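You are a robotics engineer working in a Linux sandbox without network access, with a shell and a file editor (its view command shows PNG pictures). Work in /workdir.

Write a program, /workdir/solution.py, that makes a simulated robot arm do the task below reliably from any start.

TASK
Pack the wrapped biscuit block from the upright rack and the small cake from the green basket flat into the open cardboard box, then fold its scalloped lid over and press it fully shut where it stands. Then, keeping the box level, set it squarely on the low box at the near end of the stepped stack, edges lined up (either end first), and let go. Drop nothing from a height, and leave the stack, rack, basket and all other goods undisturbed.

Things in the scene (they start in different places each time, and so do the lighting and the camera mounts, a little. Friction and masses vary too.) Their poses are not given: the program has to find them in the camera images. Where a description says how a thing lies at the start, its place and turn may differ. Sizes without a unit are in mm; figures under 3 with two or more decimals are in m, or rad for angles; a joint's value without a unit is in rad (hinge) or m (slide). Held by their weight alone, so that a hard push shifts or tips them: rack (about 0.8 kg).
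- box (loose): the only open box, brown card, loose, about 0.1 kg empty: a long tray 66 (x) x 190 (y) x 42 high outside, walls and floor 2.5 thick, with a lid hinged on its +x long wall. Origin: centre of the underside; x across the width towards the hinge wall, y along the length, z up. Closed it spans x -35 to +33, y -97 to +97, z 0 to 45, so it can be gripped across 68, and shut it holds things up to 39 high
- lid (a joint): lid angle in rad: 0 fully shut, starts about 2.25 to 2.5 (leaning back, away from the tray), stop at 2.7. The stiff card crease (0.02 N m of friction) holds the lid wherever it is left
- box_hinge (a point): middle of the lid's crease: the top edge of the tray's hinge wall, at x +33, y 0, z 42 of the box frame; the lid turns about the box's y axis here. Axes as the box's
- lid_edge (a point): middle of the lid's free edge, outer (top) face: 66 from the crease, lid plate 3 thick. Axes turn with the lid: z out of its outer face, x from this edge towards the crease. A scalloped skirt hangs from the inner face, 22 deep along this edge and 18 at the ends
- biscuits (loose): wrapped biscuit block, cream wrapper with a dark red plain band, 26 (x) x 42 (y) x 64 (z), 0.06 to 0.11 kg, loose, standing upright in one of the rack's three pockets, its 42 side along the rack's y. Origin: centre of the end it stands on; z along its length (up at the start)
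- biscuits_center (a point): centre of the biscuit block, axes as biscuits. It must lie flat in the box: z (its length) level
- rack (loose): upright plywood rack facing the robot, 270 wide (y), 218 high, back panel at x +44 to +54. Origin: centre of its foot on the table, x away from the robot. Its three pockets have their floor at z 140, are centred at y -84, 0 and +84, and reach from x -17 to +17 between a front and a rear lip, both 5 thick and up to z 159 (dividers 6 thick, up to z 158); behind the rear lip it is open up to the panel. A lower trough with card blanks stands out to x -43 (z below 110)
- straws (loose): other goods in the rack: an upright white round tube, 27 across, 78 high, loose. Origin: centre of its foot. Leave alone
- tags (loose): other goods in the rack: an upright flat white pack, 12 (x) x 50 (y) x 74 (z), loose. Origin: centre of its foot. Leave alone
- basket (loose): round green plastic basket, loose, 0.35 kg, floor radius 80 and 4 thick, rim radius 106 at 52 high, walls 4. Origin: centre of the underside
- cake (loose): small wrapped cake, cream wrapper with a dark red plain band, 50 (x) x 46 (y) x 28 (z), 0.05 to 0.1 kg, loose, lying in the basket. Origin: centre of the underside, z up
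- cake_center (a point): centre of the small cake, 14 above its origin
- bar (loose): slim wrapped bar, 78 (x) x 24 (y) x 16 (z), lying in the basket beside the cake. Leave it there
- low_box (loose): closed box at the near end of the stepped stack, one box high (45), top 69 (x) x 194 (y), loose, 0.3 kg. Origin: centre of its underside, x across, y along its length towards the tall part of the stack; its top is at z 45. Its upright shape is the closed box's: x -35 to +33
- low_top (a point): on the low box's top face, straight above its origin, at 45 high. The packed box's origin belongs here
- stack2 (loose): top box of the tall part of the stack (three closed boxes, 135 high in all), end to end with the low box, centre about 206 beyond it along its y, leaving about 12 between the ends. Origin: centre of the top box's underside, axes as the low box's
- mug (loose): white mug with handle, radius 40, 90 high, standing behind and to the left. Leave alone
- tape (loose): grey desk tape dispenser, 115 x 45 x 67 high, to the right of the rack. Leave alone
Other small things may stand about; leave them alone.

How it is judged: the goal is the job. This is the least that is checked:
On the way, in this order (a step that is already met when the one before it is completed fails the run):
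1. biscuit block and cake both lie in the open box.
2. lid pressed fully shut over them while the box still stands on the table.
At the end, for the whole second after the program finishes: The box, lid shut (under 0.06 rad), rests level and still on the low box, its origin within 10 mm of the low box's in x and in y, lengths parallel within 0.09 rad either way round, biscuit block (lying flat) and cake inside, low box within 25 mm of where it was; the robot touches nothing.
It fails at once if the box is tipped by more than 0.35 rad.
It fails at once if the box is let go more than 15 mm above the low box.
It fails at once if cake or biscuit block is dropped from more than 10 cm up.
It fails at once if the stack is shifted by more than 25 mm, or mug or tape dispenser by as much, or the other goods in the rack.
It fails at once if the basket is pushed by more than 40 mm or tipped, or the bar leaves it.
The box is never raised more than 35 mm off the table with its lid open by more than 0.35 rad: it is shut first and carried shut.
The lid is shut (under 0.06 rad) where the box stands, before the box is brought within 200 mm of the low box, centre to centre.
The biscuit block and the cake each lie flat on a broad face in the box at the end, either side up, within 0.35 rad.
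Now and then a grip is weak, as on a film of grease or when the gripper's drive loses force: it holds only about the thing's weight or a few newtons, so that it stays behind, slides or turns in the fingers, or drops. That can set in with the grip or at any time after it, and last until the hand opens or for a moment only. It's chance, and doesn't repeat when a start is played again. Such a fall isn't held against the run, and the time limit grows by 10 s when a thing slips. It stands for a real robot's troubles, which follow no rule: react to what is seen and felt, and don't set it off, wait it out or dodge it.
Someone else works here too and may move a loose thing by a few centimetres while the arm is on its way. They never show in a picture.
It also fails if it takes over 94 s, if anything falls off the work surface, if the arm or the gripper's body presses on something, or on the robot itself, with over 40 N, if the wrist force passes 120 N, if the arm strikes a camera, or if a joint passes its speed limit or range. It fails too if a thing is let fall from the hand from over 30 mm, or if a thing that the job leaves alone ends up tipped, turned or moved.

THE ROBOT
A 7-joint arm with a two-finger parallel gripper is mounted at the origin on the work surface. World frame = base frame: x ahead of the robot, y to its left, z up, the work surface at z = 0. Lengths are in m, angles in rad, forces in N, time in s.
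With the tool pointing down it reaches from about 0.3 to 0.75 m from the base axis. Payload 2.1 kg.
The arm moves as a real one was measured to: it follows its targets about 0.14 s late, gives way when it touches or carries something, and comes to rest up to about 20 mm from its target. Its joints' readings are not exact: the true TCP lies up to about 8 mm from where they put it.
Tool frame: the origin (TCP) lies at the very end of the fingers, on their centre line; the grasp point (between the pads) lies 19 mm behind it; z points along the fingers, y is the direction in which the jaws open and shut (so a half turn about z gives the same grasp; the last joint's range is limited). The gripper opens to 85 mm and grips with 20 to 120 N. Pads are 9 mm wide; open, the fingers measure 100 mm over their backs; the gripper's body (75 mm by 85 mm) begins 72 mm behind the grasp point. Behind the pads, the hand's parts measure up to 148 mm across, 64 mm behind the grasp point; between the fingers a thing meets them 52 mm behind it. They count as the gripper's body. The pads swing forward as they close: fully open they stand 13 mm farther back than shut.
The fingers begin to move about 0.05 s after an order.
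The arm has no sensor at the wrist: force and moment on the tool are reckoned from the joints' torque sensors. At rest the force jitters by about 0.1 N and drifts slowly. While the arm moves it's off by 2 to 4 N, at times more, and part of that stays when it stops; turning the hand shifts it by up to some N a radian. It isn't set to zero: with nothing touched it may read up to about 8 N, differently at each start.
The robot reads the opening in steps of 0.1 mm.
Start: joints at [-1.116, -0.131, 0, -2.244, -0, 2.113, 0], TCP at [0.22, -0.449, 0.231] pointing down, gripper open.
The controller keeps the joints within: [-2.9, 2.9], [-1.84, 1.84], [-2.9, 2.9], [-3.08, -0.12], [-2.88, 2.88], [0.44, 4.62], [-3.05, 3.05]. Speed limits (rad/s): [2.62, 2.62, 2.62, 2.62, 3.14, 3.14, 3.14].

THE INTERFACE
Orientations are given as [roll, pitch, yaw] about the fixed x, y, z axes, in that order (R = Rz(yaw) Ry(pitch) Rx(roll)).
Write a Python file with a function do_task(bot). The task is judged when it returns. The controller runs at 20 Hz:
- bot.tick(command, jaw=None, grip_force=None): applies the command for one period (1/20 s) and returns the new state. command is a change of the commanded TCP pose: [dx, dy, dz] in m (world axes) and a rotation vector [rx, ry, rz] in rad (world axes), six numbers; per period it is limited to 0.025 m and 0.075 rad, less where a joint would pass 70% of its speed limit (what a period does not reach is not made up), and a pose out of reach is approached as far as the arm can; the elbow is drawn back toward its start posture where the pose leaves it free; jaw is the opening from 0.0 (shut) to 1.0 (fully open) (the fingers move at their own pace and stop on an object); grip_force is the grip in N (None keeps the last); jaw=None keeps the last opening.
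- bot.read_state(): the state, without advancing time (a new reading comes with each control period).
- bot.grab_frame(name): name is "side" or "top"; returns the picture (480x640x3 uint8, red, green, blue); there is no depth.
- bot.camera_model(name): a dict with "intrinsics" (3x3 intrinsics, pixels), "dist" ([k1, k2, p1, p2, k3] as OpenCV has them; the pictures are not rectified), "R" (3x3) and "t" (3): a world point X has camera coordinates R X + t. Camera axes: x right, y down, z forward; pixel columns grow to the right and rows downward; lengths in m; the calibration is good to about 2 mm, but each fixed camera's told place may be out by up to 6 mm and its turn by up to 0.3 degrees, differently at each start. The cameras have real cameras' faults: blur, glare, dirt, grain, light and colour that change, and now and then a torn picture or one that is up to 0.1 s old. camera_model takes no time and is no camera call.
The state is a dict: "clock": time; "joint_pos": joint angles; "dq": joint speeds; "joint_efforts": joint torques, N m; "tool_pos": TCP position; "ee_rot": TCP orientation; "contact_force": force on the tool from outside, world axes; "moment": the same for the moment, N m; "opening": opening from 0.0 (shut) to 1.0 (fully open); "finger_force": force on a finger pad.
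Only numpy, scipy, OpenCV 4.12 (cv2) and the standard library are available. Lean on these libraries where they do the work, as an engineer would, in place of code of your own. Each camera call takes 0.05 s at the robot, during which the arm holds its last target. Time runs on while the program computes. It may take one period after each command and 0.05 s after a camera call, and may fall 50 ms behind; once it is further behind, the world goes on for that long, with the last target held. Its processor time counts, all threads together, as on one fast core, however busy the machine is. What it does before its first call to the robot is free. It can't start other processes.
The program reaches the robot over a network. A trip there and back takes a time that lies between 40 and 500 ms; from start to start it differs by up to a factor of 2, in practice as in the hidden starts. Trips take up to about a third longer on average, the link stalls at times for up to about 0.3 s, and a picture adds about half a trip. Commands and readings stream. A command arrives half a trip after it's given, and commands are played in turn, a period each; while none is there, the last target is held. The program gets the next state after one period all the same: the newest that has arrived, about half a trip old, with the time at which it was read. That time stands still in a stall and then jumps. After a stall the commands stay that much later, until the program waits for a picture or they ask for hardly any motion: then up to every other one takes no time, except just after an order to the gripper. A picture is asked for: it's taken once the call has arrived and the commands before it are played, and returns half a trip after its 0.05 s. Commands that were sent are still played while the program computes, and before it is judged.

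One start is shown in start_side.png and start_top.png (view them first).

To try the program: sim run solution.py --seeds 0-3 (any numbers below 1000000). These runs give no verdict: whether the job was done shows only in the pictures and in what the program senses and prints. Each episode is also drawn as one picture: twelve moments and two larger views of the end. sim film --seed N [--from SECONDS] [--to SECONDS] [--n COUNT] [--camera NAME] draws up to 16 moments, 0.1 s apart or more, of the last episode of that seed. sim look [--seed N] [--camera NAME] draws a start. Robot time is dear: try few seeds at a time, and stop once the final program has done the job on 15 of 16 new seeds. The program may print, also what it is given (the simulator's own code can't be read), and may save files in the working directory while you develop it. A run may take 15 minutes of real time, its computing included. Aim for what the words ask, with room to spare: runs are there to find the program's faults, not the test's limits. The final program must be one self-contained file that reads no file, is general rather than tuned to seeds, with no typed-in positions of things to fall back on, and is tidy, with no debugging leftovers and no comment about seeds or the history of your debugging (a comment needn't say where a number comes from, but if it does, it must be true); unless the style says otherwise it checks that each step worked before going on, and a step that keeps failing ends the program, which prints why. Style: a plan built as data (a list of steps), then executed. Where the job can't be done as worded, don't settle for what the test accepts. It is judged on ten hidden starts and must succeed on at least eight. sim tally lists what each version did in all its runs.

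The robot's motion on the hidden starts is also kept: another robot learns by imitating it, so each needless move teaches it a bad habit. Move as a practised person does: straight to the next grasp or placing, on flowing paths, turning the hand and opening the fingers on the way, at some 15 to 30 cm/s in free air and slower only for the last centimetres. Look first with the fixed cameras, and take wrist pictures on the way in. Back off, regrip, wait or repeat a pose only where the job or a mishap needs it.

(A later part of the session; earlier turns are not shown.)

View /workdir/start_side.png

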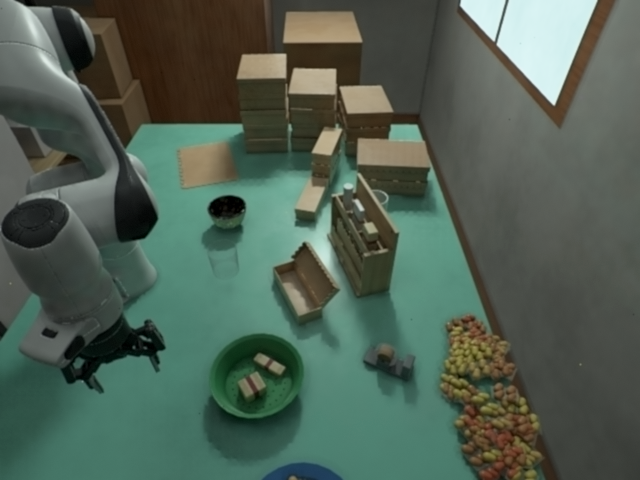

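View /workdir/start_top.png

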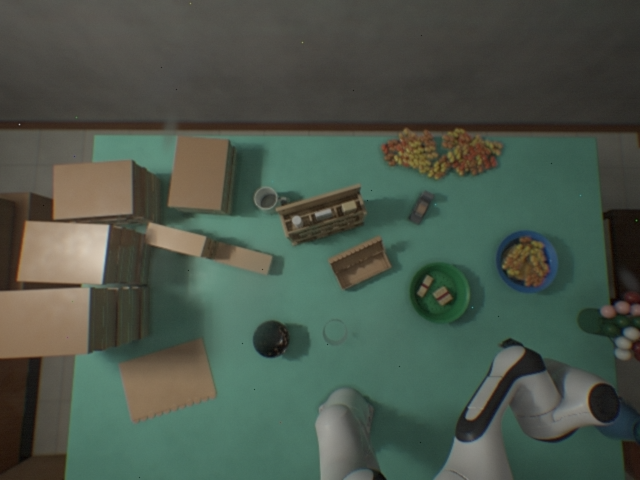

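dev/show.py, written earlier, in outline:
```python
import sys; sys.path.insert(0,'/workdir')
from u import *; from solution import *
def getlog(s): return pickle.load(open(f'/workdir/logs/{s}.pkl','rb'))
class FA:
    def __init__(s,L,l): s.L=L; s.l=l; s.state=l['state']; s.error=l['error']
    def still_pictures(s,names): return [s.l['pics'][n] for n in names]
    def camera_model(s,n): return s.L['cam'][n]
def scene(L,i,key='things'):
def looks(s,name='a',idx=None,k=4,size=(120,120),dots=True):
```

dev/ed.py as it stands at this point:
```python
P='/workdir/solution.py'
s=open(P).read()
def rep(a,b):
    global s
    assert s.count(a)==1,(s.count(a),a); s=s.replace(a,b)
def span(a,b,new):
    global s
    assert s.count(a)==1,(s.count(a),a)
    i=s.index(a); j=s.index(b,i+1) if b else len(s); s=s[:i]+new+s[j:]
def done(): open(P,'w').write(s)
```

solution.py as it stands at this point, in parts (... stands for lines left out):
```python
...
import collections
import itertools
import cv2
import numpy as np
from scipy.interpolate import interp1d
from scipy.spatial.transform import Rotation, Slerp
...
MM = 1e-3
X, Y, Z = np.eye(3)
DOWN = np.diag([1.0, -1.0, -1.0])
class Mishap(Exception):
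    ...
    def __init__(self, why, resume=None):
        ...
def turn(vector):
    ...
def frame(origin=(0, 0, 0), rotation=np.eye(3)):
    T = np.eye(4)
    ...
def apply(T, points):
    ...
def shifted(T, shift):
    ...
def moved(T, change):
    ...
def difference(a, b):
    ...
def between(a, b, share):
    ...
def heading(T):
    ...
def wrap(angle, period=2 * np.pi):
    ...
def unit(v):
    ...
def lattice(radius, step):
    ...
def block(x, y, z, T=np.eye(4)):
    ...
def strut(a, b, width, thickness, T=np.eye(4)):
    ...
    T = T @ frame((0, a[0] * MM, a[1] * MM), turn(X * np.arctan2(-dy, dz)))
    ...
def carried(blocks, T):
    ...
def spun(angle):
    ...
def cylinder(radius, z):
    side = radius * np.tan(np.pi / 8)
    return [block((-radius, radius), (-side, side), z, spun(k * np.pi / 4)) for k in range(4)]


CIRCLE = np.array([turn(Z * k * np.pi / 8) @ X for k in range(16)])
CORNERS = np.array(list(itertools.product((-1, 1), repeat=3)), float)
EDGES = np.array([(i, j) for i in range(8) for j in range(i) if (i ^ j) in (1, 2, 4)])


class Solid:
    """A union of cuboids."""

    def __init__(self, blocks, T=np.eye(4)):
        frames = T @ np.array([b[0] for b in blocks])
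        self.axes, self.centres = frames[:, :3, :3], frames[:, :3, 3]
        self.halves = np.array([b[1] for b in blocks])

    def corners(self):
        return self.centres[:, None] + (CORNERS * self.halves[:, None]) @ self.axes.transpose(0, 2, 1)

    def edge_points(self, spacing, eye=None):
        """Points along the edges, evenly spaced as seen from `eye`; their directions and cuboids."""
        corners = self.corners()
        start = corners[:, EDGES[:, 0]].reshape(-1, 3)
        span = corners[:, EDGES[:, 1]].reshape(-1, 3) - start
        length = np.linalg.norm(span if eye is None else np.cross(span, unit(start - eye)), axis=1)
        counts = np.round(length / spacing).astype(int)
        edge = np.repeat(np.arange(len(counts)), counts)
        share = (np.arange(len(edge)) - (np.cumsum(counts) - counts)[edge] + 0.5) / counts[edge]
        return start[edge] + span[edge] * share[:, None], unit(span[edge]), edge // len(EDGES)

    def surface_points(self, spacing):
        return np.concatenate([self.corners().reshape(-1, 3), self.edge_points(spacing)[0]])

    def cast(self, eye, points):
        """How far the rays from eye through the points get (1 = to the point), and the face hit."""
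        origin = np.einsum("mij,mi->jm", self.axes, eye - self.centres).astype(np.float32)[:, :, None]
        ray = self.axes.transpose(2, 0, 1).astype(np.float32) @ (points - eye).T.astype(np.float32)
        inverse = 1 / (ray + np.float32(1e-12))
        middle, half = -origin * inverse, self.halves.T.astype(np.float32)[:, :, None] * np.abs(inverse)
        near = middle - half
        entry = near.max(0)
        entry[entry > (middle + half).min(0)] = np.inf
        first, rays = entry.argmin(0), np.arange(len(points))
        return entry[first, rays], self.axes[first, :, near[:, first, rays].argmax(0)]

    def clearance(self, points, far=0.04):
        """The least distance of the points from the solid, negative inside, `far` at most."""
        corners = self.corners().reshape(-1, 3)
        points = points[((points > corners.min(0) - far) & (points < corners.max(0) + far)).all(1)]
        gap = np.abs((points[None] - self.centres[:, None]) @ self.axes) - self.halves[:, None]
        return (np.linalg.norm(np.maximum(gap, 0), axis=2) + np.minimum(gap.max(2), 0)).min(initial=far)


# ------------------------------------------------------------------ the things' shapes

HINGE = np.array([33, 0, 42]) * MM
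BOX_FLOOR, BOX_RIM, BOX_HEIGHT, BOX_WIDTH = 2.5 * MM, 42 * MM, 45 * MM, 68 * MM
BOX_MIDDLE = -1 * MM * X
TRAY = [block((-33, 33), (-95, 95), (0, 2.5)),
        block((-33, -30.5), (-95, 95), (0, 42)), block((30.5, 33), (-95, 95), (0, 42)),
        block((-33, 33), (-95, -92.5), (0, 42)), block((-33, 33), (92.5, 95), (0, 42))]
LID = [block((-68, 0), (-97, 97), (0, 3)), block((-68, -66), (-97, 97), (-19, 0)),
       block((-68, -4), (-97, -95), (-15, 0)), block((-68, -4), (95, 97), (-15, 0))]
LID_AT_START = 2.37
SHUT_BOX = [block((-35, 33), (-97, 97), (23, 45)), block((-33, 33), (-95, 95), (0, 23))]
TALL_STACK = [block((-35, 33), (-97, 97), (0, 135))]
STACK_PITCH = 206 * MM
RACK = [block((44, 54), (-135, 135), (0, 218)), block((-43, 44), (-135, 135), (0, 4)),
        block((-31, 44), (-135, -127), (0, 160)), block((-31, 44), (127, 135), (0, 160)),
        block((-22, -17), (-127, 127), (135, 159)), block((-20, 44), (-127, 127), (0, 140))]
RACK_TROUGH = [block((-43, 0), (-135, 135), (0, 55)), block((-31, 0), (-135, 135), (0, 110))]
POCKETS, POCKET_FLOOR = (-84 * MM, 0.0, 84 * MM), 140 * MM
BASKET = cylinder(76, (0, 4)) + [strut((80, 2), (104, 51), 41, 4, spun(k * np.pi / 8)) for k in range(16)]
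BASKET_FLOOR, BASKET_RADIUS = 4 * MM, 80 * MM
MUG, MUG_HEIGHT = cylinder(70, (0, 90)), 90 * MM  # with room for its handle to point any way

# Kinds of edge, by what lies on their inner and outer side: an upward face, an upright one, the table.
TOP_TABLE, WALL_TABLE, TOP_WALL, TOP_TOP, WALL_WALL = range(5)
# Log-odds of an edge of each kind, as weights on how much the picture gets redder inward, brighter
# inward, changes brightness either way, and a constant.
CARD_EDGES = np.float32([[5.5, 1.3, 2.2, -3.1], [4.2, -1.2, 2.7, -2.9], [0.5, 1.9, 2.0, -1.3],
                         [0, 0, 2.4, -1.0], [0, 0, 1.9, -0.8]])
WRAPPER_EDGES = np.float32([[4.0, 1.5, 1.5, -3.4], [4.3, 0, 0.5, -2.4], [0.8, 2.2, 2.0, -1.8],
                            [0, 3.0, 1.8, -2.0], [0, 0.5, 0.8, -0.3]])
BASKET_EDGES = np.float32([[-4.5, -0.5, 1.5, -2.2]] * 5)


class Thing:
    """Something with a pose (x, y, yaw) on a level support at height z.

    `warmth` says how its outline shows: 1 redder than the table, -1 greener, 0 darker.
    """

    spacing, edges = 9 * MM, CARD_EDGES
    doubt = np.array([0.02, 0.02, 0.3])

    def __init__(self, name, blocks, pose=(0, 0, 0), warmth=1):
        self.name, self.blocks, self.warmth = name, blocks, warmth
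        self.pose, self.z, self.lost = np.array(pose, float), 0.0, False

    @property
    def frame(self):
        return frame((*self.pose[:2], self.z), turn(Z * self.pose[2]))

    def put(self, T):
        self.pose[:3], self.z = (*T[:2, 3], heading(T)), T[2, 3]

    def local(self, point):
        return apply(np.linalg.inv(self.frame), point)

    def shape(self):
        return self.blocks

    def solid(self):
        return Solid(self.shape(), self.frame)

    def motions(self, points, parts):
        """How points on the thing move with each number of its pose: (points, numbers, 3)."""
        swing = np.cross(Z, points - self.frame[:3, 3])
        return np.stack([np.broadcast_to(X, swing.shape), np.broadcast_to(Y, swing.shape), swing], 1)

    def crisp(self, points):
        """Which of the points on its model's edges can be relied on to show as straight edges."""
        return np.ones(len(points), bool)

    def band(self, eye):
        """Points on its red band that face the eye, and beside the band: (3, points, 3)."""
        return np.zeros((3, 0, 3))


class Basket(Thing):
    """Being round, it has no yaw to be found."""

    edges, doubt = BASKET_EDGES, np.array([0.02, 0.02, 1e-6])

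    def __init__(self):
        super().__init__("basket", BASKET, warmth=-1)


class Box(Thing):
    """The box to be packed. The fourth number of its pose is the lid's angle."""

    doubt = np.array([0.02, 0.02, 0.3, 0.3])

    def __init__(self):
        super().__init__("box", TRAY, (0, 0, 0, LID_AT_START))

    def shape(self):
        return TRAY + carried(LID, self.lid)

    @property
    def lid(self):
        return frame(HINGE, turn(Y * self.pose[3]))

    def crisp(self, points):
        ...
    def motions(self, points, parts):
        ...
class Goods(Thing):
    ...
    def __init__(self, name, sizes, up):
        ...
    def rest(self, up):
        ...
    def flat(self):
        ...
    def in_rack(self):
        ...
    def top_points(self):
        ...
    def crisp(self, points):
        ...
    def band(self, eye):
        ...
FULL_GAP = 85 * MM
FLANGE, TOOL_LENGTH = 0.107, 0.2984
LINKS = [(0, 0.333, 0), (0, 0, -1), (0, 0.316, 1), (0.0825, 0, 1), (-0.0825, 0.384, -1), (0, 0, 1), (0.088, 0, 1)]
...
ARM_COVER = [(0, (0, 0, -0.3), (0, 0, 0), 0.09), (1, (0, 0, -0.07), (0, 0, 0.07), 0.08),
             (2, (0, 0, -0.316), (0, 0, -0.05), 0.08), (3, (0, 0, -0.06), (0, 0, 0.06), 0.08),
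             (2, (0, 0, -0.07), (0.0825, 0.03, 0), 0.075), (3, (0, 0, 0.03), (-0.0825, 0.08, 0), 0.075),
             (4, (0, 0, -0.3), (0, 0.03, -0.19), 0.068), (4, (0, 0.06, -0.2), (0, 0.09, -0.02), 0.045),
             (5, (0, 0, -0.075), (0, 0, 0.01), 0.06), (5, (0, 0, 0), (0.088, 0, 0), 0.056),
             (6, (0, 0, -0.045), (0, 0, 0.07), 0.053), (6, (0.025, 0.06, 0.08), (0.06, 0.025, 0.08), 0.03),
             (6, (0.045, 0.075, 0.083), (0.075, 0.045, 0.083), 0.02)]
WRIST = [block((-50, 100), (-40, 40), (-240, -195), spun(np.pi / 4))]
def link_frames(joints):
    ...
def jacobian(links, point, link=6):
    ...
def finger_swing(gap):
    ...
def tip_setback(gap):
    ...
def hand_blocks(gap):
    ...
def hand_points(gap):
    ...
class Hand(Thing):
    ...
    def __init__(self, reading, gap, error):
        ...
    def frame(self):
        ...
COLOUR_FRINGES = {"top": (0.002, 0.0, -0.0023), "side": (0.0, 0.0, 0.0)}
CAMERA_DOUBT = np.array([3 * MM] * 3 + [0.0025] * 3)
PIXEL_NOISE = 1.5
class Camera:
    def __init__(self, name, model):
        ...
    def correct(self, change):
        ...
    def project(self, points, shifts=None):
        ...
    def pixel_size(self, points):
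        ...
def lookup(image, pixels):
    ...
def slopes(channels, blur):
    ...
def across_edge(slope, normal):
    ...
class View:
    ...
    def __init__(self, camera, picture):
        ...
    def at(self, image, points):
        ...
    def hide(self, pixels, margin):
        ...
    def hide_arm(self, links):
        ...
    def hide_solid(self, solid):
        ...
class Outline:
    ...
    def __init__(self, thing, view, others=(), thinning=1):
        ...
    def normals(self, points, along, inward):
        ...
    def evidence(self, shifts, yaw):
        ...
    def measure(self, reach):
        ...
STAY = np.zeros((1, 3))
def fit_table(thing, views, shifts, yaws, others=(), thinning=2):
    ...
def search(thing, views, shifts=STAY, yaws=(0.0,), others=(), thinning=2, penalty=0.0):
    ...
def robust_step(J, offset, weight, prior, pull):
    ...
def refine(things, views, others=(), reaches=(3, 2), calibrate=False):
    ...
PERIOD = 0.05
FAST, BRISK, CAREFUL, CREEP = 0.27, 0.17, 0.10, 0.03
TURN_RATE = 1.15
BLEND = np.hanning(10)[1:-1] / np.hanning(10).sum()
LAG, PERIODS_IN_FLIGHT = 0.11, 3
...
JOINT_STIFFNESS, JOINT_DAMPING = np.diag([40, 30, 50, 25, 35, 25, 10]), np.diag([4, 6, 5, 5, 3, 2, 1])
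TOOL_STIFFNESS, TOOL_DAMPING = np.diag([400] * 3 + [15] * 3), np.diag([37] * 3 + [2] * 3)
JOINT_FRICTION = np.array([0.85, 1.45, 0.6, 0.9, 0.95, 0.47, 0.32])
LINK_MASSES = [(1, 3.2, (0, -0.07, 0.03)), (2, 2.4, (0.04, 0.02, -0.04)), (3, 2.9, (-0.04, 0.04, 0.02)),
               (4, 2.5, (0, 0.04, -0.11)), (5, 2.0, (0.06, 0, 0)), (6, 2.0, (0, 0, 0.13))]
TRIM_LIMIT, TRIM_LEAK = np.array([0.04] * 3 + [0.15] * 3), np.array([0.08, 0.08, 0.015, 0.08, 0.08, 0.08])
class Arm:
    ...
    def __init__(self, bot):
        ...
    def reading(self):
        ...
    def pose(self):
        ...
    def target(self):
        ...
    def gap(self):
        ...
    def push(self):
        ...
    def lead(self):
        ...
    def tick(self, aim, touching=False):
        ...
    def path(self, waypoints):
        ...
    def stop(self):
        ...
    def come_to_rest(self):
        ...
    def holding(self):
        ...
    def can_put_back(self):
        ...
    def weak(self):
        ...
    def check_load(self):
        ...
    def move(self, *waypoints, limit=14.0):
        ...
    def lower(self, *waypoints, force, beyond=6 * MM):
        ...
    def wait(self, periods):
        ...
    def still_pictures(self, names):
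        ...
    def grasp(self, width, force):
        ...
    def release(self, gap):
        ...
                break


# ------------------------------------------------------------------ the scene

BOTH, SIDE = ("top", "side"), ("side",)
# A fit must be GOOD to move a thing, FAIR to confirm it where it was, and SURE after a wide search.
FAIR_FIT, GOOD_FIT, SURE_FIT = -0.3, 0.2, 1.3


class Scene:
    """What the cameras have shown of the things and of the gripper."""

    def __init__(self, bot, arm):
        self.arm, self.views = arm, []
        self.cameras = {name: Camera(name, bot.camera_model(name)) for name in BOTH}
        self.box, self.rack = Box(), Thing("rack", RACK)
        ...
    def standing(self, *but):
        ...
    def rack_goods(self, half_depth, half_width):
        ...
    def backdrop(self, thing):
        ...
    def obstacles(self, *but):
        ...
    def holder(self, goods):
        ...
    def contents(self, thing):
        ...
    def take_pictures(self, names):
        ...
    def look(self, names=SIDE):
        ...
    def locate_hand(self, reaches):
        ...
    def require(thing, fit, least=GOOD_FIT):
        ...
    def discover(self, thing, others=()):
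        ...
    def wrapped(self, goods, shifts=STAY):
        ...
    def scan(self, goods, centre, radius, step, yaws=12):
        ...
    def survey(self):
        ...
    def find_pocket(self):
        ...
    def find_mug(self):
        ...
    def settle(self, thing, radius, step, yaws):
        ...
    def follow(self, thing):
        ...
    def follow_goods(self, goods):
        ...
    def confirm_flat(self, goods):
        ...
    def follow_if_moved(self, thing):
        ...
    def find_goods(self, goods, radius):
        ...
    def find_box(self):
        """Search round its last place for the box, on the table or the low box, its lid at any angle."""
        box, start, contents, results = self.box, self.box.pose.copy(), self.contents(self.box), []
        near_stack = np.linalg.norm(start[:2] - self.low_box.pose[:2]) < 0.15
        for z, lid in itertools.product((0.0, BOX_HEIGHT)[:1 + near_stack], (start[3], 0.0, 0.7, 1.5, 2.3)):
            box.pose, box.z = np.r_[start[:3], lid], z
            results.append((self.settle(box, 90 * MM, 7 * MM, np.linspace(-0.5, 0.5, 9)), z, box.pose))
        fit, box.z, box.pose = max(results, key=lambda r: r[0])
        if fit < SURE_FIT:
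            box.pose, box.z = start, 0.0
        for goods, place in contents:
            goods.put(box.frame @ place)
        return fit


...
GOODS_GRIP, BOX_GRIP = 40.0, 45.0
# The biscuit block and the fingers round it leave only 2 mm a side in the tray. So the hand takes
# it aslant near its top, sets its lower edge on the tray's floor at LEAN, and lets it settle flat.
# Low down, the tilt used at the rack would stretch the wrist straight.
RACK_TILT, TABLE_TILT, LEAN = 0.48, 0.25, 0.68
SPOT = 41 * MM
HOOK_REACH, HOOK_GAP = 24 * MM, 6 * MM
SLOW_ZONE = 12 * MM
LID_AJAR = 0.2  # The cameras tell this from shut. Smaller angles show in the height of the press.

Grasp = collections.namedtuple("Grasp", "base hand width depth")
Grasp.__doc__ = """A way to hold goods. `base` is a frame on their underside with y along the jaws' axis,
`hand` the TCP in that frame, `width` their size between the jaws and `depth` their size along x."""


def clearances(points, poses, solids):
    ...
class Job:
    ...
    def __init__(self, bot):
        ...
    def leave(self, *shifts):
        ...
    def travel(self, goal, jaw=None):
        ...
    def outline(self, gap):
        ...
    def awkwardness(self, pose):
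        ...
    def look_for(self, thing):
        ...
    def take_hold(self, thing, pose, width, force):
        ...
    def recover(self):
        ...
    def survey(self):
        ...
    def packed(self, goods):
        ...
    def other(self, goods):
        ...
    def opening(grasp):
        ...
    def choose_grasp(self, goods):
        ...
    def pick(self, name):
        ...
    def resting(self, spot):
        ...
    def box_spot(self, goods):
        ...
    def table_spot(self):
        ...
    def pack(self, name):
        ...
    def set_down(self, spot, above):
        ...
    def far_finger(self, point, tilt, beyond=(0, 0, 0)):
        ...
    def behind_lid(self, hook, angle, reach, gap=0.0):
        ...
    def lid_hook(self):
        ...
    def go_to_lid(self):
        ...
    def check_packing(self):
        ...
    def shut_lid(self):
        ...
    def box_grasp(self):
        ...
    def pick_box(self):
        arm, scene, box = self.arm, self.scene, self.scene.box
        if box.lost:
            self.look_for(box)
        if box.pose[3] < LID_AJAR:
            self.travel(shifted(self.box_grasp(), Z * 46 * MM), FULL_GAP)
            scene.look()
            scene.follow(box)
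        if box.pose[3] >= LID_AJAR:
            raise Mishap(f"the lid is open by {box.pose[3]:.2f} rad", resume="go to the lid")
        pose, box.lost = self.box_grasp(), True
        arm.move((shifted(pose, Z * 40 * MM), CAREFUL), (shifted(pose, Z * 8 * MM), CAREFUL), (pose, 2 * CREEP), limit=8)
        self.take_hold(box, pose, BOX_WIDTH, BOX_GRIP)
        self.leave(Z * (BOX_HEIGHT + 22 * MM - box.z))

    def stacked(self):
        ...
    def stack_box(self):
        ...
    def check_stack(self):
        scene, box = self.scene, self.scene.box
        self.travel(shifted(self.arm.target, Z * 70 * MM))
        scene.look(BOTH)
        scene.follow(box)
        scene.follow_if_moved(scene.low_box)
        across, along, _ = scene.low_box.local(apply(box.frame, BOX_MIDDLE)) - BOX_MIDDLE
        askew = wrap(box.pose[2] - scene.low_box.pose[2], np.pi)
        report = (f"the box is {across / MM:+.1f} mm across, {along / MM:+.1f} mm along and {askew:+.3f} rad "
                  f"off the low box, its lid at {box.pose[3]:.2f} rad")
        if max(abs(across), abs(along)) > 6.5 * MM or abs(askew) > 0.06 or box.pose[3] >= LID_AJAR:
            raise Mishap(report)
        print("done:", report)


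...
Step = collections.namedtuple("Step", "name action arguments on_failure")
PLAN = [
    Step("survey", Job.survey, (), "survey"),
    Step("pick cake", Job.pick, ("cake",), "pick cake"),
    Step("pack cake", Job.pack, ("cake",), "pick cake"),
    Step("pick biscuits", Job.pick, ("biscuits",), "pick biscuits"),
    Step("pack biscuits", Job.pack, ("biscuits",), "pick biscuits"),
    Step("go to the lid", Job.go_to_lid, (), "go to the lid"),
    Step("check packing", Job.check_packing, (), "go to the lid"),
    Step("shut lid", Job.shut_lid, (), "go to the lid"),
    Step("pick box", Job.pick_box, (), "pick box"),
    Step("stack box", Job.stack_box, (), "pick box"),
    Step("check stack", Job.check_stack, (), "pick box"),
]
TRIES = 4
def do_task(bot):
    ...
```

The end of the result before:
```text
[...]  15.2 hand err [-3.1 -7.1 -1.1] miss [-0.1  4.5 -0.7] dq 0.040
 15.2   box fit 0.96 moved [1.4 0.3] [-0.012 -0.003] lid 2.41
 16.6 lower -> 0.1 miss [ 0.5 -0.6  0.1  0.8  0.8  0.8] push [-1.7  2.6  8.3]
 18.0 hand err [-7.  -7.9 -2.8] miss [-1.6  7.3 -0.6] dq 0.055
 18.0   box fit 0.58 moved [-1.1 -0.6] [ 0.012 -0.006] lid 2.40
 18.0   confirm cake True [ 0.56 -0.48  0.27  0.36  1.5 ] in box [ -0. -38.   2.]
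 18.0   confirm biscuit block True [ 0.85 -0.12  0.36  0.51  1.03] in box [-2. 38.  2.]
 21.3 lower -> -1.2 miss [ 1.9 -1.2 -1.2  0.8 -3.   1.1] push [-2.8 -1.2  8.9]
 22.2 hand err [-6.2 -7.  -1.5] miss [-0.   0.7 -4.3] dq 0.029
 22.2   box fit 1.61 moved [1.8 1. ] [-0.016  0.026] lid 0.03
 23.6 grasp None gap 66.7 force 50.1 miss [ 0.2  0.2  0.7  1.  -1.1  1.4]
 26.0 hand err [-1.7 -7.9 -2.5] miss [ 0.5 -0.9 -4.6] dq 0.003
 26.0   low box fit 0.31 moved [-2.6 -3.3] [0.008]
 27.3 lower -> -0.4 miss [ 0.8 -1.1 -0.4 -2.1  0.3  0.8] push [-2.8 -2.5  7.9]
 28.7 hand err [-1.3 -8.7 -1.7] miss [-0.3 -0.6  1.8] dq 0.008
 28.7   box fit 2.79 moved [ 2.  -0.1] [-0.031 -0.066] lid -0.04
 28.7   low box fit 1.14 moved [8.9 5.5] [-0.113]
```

```bash
cd /workdir/dev && export OMP_NUM_THREADS=1 OPENBLAS_NUM_THREADS=1 && cat > fin.py <<'E'
from show import *
A=[]
for s in sys.argv[1:]:
    L=getlog(s)
    for i in (0,len(L['looks'])-1):
        sc=scene(L,i); l=L['looks'][i]
        for v in sc.views:
            th=[sc.low_box,sc.tall_stack]+([sc.box] if i else [])
            A.append(overlay(l['pics'][v.camera.name],v,th,k=5,size=(96,80),centre=sc.low_box.frame[:3,3]+Z*.05))
    print(s,sc.low_box.pose,sc.tall_stack.pose,sc.box.pose,sc.low_box.local(sc.tall_stack.frame[:3,3]))
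save('a',grid(A,4))
E
python3 fin.py 20 21 22 23
```

View /workdir/pics/a.png

```text
20 [0.551 0.31  0.151] [0.524 0.514 0.137] [ 0.552  0.313  0.096 -0.063] [0.004 0.206 0.   ]
21 [ 0.497  0.283 -0.386] [ 0.581  0.473 -0.418] [ 0.499  0.278 -0.367  0.06 ] [0.006 0.207 0.   ]
22 [ 0.425  0.318 -0.295] [ 0.486  0.516 -0.274] [ 0.428  0.321 -0.286  0.035] [0.    0.207 0.   ]
23 [0.464 0.302 0.205] [0.426 0.505 0.185] [ 0.466  0.302  0.174 -0.04 ] [0.004 0.206 0.   ]
```

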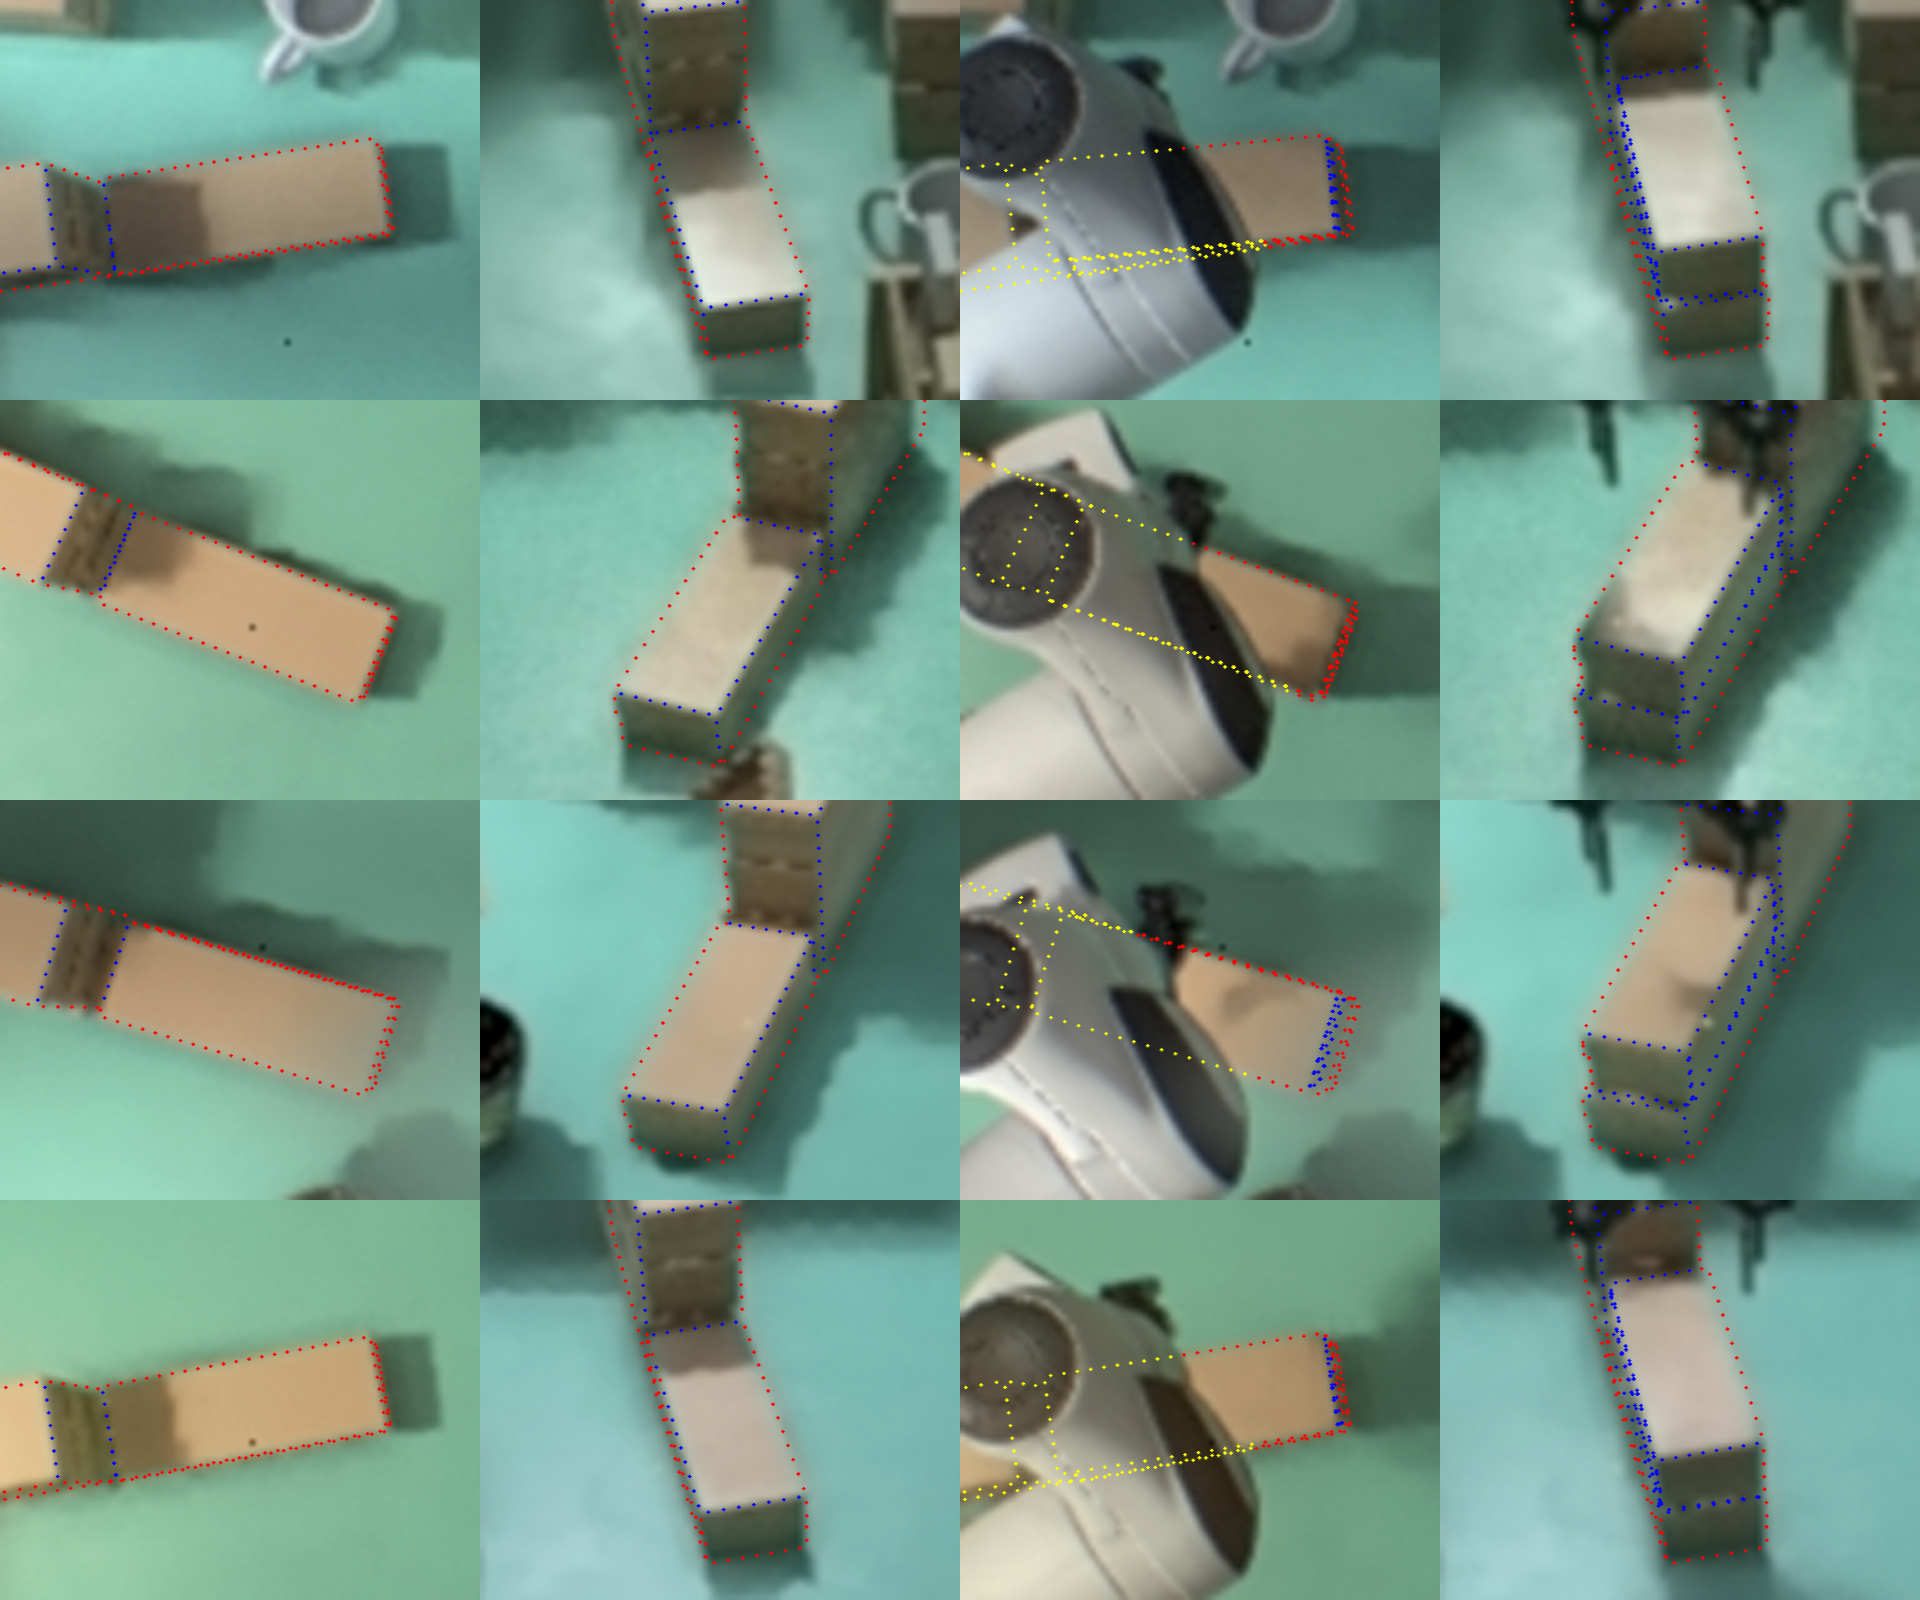

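```bash
cd /workdir/dev && export OMP_NUM_THREADS=1 OPENBLAS_NUM_THREADS=1 && cat > t12.py <<'E'
from show import *
A=[]
for s in (8,10,20,21,22,23):
    L=getlog(s); i=len(L['looks'])-1; sc=scene(L,i); l=L['looks'][i]; sc.locate_hand((2,))
    out=[]
    for views in (sc.views,sc.views[1:],sc.views[:1]):
        b=Thing('b',SHUT_BOX); b.put(sc.low_box.frame@frame(Z*.045)); refine([b],views,[sc.low_box.solid(),sc.tall_stack.solid()],reaches=(3,2,2))
        out.append(np.r_[sc.low_box.local(b.frame[:3,3])[:2]*1e3,(b.pose[2]-sc.low_box.pose[2])*1e3].round(1))
    print(s,*out)
    v=sc.views[1]; T=sc.low_box.frame
    for j,z in ((0,.045),(i,.09)):
        xs,ys=np.meshgrid(np.arange(-.06,.06,.0004),np.arange(.125,-.125,-.0004)); P=apply(T,np.stack([xs,ys,0*xs+z],-1))
        im=lookup(L['looks'][j]['pics']['side'],v.camera.project(P)).copy(); im=np.clip(im*(220/np.percentile(im,97)),0,255).astype(np.uint8)
        for x in(-.035,.033):
            for y in np.linspace(-.097,.097,9): cv2.circle(im,(int((x+.06)/.0004),int((.125-y)/.0004)),2,(255,0,0),-1)
        A.append(im)
save('a',grid(A,6))
E
python3 t12.py
```

View /workdir/pics/a.png

```text
8 [ 0.8  0.4 -7.4] [  0.   -0.3 -11.2] [ 1.1  0.6 -8.2]
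10 [  2.1   3.4 -27.6] [  1.9   2.6 -28.2] [  4.1   4.3 -42.5]
20 [  1.    3.5 -37.4] [  0.5   1.8 -34.8] [  4.3   1.9 -92.2]
21 [ 2.9 -2.8 22.4] [ 2.5  0.8 18.8] [ 4.2 -3.9  1.9]
22 [2.3 4.8 9.8] [ 1.4  4.9 12.8] [ 3.2 -4.4 -1.1]
23 [  1.8  -0.3 -29.1] [  1.9  -1.1 -29.1] [  1.7  -0.1 -26.9]
```

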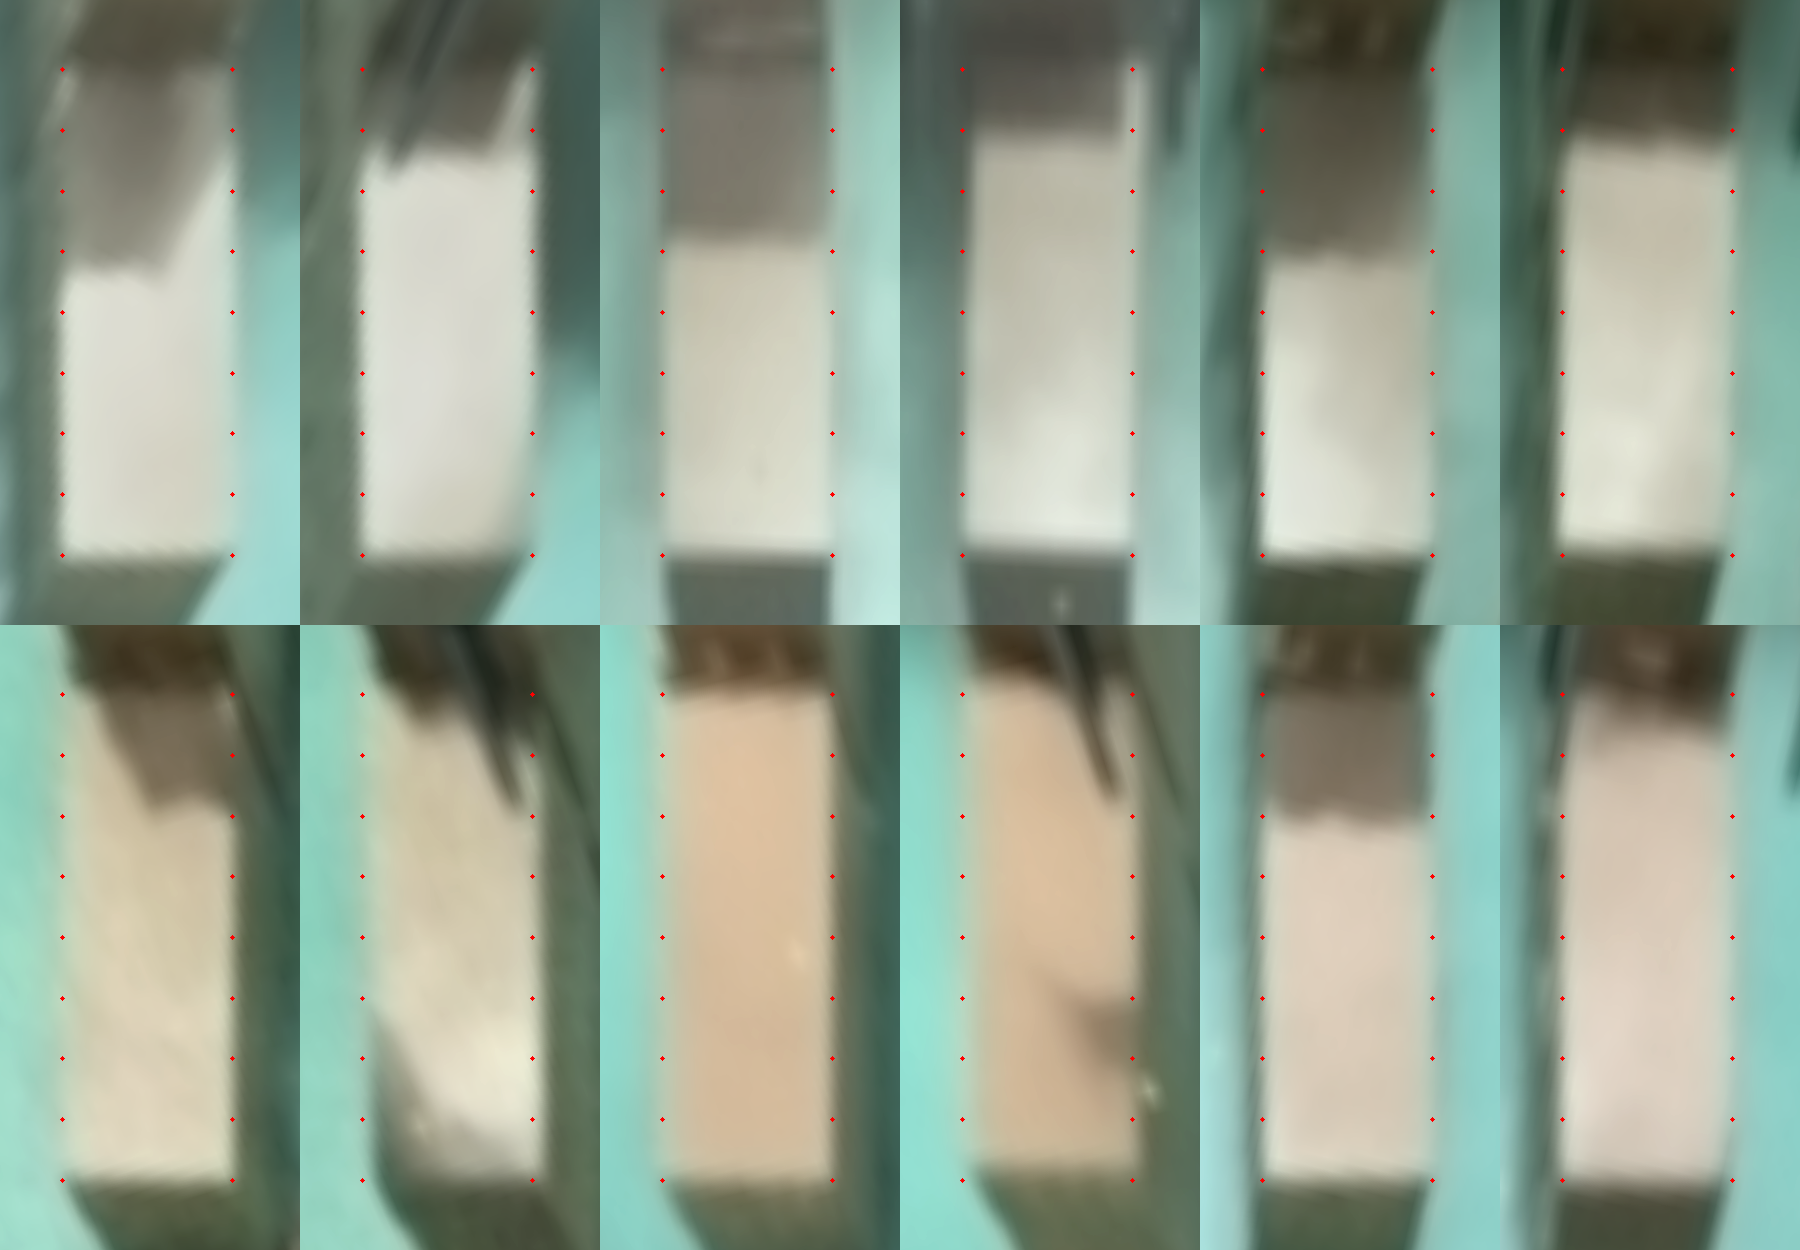

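```bash
cd /workdir/dev && export OMP_NUM_THREADS=1 OPENBLAS_NUM_THREADS=1 && cat > t13.py <<'E'
from show import *
A=[]
for s in (8,10,20,21,22,23):
    L=getlog(s); i=len(L['looks'])-2; sc=scene(L,i); l=L['looks'][i]; held=sc.held; sc.held=None; sc.things.remove(held); err=sc.arm.error.copy()
    h=Hand(sc.arm.reading,sc.arm.gap,err)
    for v in sc.views: v.hide_solid(h.solid())
    out=[]; T=sc.arm.pose@sc.grip
    for views in (sc.views,sc.views[1:],sc.views[:1]):
        b=Thing('b',SHUT_BOX); b.put(T); refine([b],views,[sc.low_box.solid(),sc.tall_stack.solid()],reaches=(3,2,2))
        out.append(np.r_[apply(np.linalg.inv(T),b.frame[:3,3])[:2]*1e3,(b.pose[2]-heading(T))*1e3].round(1))
    print(s,*out,T[2,:2])
    v=sc.views[1]
    k=i-1; s2=scene(L,k)
    for j,TT in ((k,s2.box.frame),(i,T)):
        xs,ys=np.meshgrid(np.arange(-.06,.06,.0004),np.arange(.125,-.125,-.0004)); P=apply(TT,np.stack([xs,ys,0*xs+.045],-1))
        im=lookup(L['looks'][j]['pics']['side'],v.camera.project(P)).copy(); im=np.clip(im*(220/np.percentile(im,97)),0,255).astype(np.uint8)
        for x in(-.035,.033):
            for y in np.linspace(-.097,.097,9): cv2.circle(im,(int((x+.06)/.0004),int((.125-y)/.0004)),2,(255,0,0),-1)
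        A.append(im)
save('a',grid(A,6))
E
python3 t13.py
```

View /workdir/pics/a.png

```text
8 [-1.3 -3.7 -6.1] [ -0.1   0.7 -24.3] [-2.1 -4.2 10.1] [-0.004  0.004]
10 [  2.1   0.4 -49. ] [  0.8   0.5 -38.2] [  4.    0.3 -52.2] [-0.01   0.003]
20 [ -1.1   1.1 -16.3] [-1.4  2.4 -0.5] [ -0.7   0.9 -26.1] [-0.007  0.005]
21 [2.8 0.3 9.9] [2.5 0.3 9.5] [ 2.6  0.4 14.4] [-0.006 -0.   ]
22 [ 3.1  5.  -2.8] [ 1.5  5.7 -7.4] [3.  4.8 4.2] [-0.009 -0.001]
23 [  0.2  -1.  -14.7] [-1.1 -0.4 -8.6] [  0.4  -1.1 -10.4] [-0.008  0.005]
```

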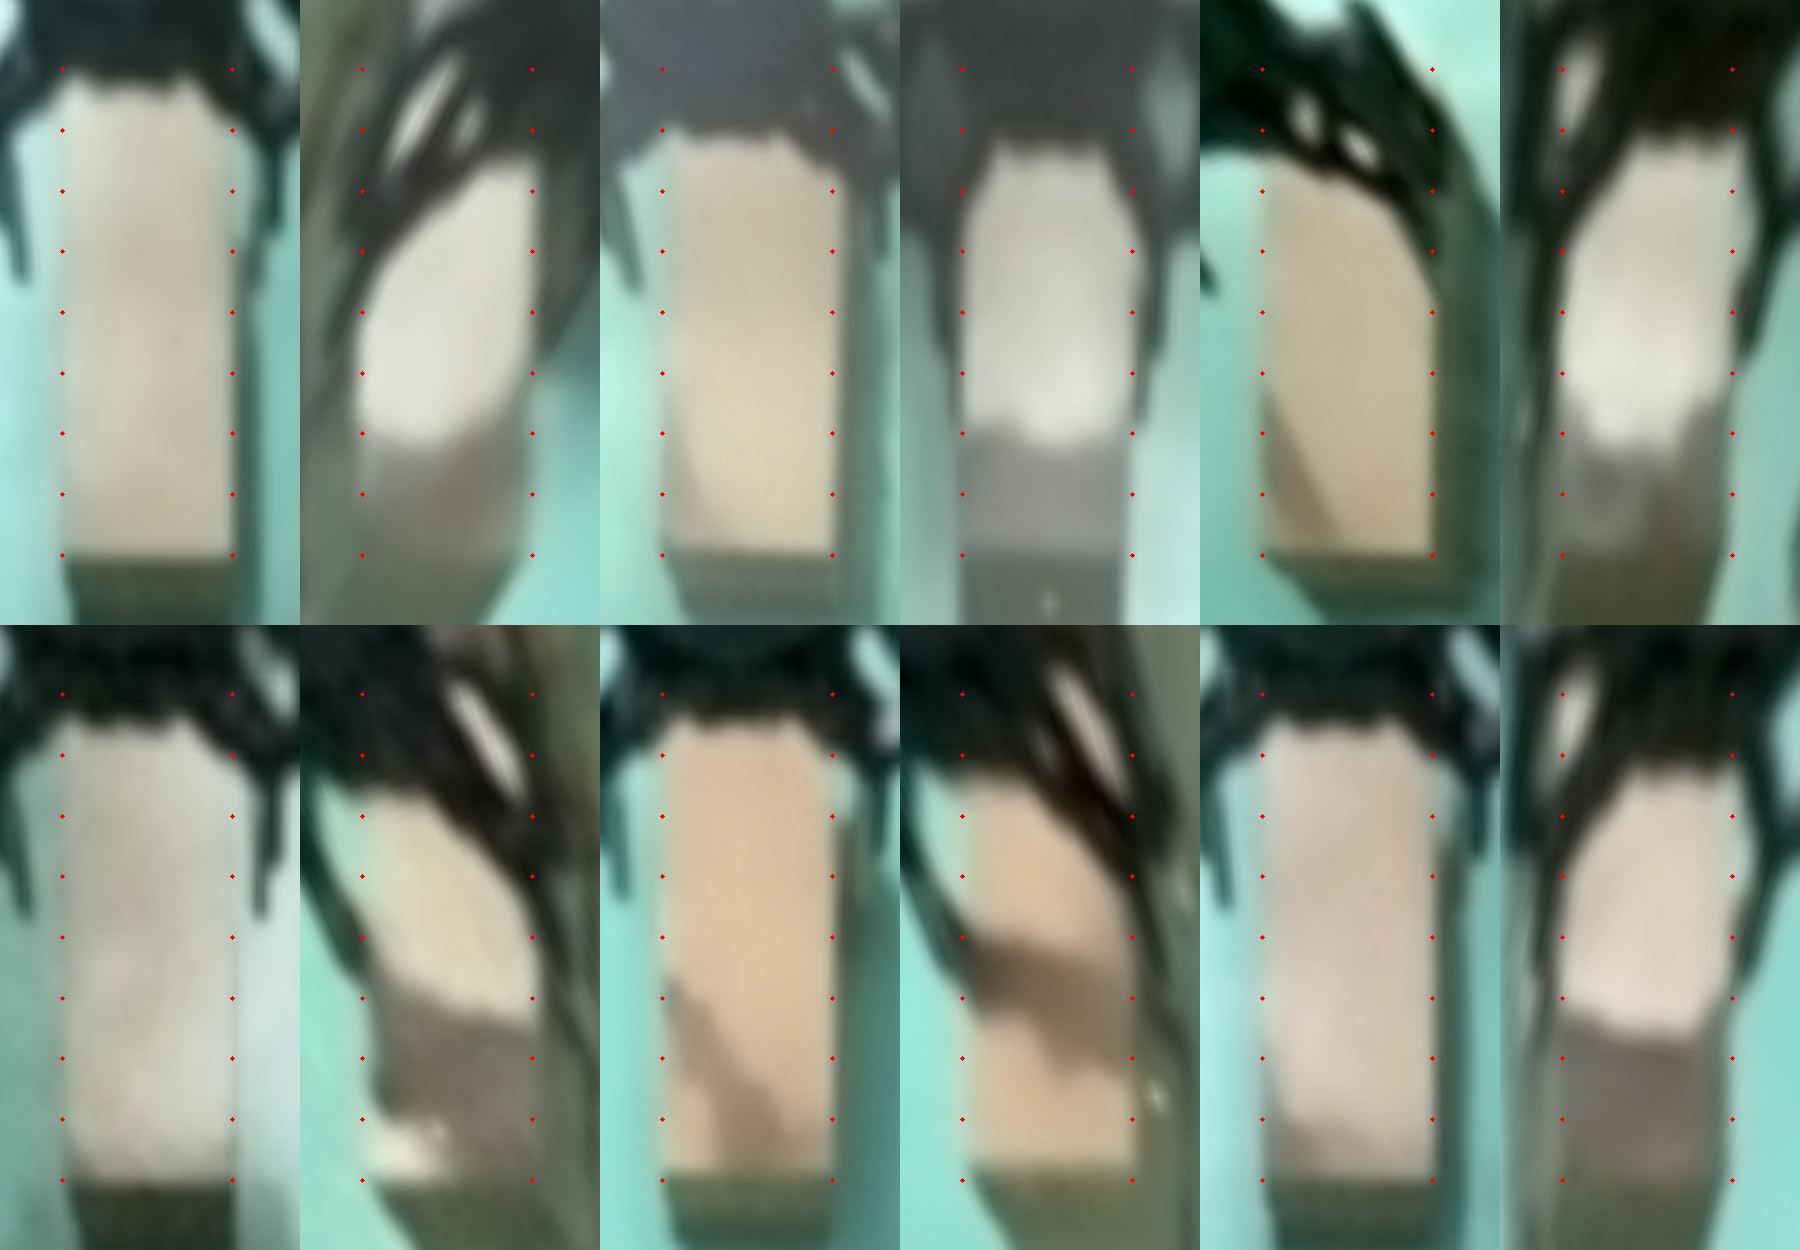

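```bash
cd /workdir/dev && export OMP_NUM_THREADS=1 OPENBLAS_NUM_THREADS=1 && cat > e.py <<'E'
from ed import *
rep('''    def shape(self):
        return TRAY + carried(LID, self.lid)
''','''    @property
    def shut(self):
        return self.pose[3] == 0

    def shape(self):
        return SHUT_BOX if self.shut else TRAY + carried(LID, self.lid)
''')
rep('''    """The box to be packed. The fourth number of its pose is the lid's angle."""''',
'''    """The box to be packed. The fourth number of its pose is the lid's angle; at 0 it is not fitted."""''')
rep('''        fit, box.z, box.pose = max(results, key=lambda r: r[0])
        if fit < SURE_FIT:''','''        fit, box.z, box.pose = max((r for r in results if r[2][3] == 0 or r[2][3] > LID_AJAR), key=lambda r: r[0])
        if fit < SURE_FIT:''')
rep('(start[3], 0.0, 0.7, 1.5, 2.3)','{start[3], 0.0, 0.7, 1.5, 2.3}')
rep('LID_AJAR = 0.2  # The cameras tell this from shut. Smaller angles show in the height of the press.\n','')
rep('''FAIR_FIT, GOOD_FIT, SURE_FIT = -0.3, 0.2, 1.3
''','''FAIR_FIT, GOOD_FIT, SURE_FIT = -0.3, 0.2, 1.3
# The least angle of the lid that the cameras tell from shut. Less shows in the height of the press.
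LID_AJAR = 0.15
''')
rep('''        if box.pose[3] < LID_AJAR:
            self.travel(shifted(self.box_grasp(), Z * 46 * MM), FULL_GAP)
            scene.look()
            scene.follow(box)
        if box.pose[3] >= LID_AJAR:
            raise Mishap(f"the lid is open by {box.pose[3]:.2f} rad", resume="go to the lid")
''','''        if not box.shut:
            raise Mishap(f"the lid is open by {box.pose[3]:.2f} rad", resume="go to the lid")
        self.travel(shifted(self.box_grasp(), Z * 46 * MM), FULL_GAP)
        scene.look()
        scene.follow(box)
''')
rep('''        report = (f"the box is {across / MM:+.1f} mm across, {along / MM:+.1f} mm along and {askew:+.3f} rad "
                  f"off the low box, its lid at {box.pose[3]:.2f} rad")
        if max(abs(across), abs(along)) > 6.5 * MM or abs(askew) > 0.06 or box.pose[3] >= LID_AJAR:''',
'''        report = f"the box is {across / MM:+.1f} mm across, {along / MM:+.1f} mm along and {askew:+.3f} rad off the low box"
        if max(abs(across), abs(along)) > 6.5 * MM or abs(askew) > 0.06:''')
done()
E
python3 e.py; cat > t14.py <<'E'
from show import *
for s in (8,10,20,21,22,23,11):
    L=getlog(s); i=6; old=scene(L,i).box; sc=scene(L,i,'before'); sc.locate_hand((2,)); p=sc.box.pose.copy()
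    f=sc.settle(sc.box,.06,.005,np.linspace(-.3,.3,7)); 
    alt=[]
    for a in (0,.2,.4,.8):
        sc.box.pose[3]=a; alt.append(search(sc.box,sc.views,others=sc.backdrop(sc.box),thinning=1))
    print(s,'%.2f'%f,'vs old',(old.local(sc.box.frame[:3,3])[:2]*1e3).round(1),((sc.box.pose[2]-old.pose[2])*1e3).round(),'vs before',((sc.box.pose-p)[:3]*1e3).round(1),np.round(alt,2))
E
python3 t14.py
```

```text
8 1.55 vs old [-0.4 -0.3] 3.0 vs before [0.5 1.2 7. ] [1.55 1.06 0.79 0.64]
10 1.22 vs old [0.8 1.9] -25.0 vs before [-0.1  1.7 -6.7] [1.22 1.06 0.69 0.91]
20 1.03 vs old [-0.2  0.6] -9.0 vs before [ 0.6  1.1 -6.9] [1.03 0.98 0.71 0.53]
21 0.20 vs old [ 0.1 -0.3] 4.0 vs before [ 0.9  1.1 -9.1] [ 0.2   0.38 -0.01  0.29]
22 2.06 vs old [0.2 2.1] -1.0 vs before [  1.3   1.4 -11.1] [2.06 1.74 1.09 1.15]
23 1.76 vs old [0.1 0.4] -1.0 vs before [  1.9   1.4 -17.2] [1.76 1.42 1.   0.93]
11 1.75 vs old [0.  1.7] 0.0 vs before [ 1.4  1.1 -5.7] [1.75 1.77 0.85 0.99]
```

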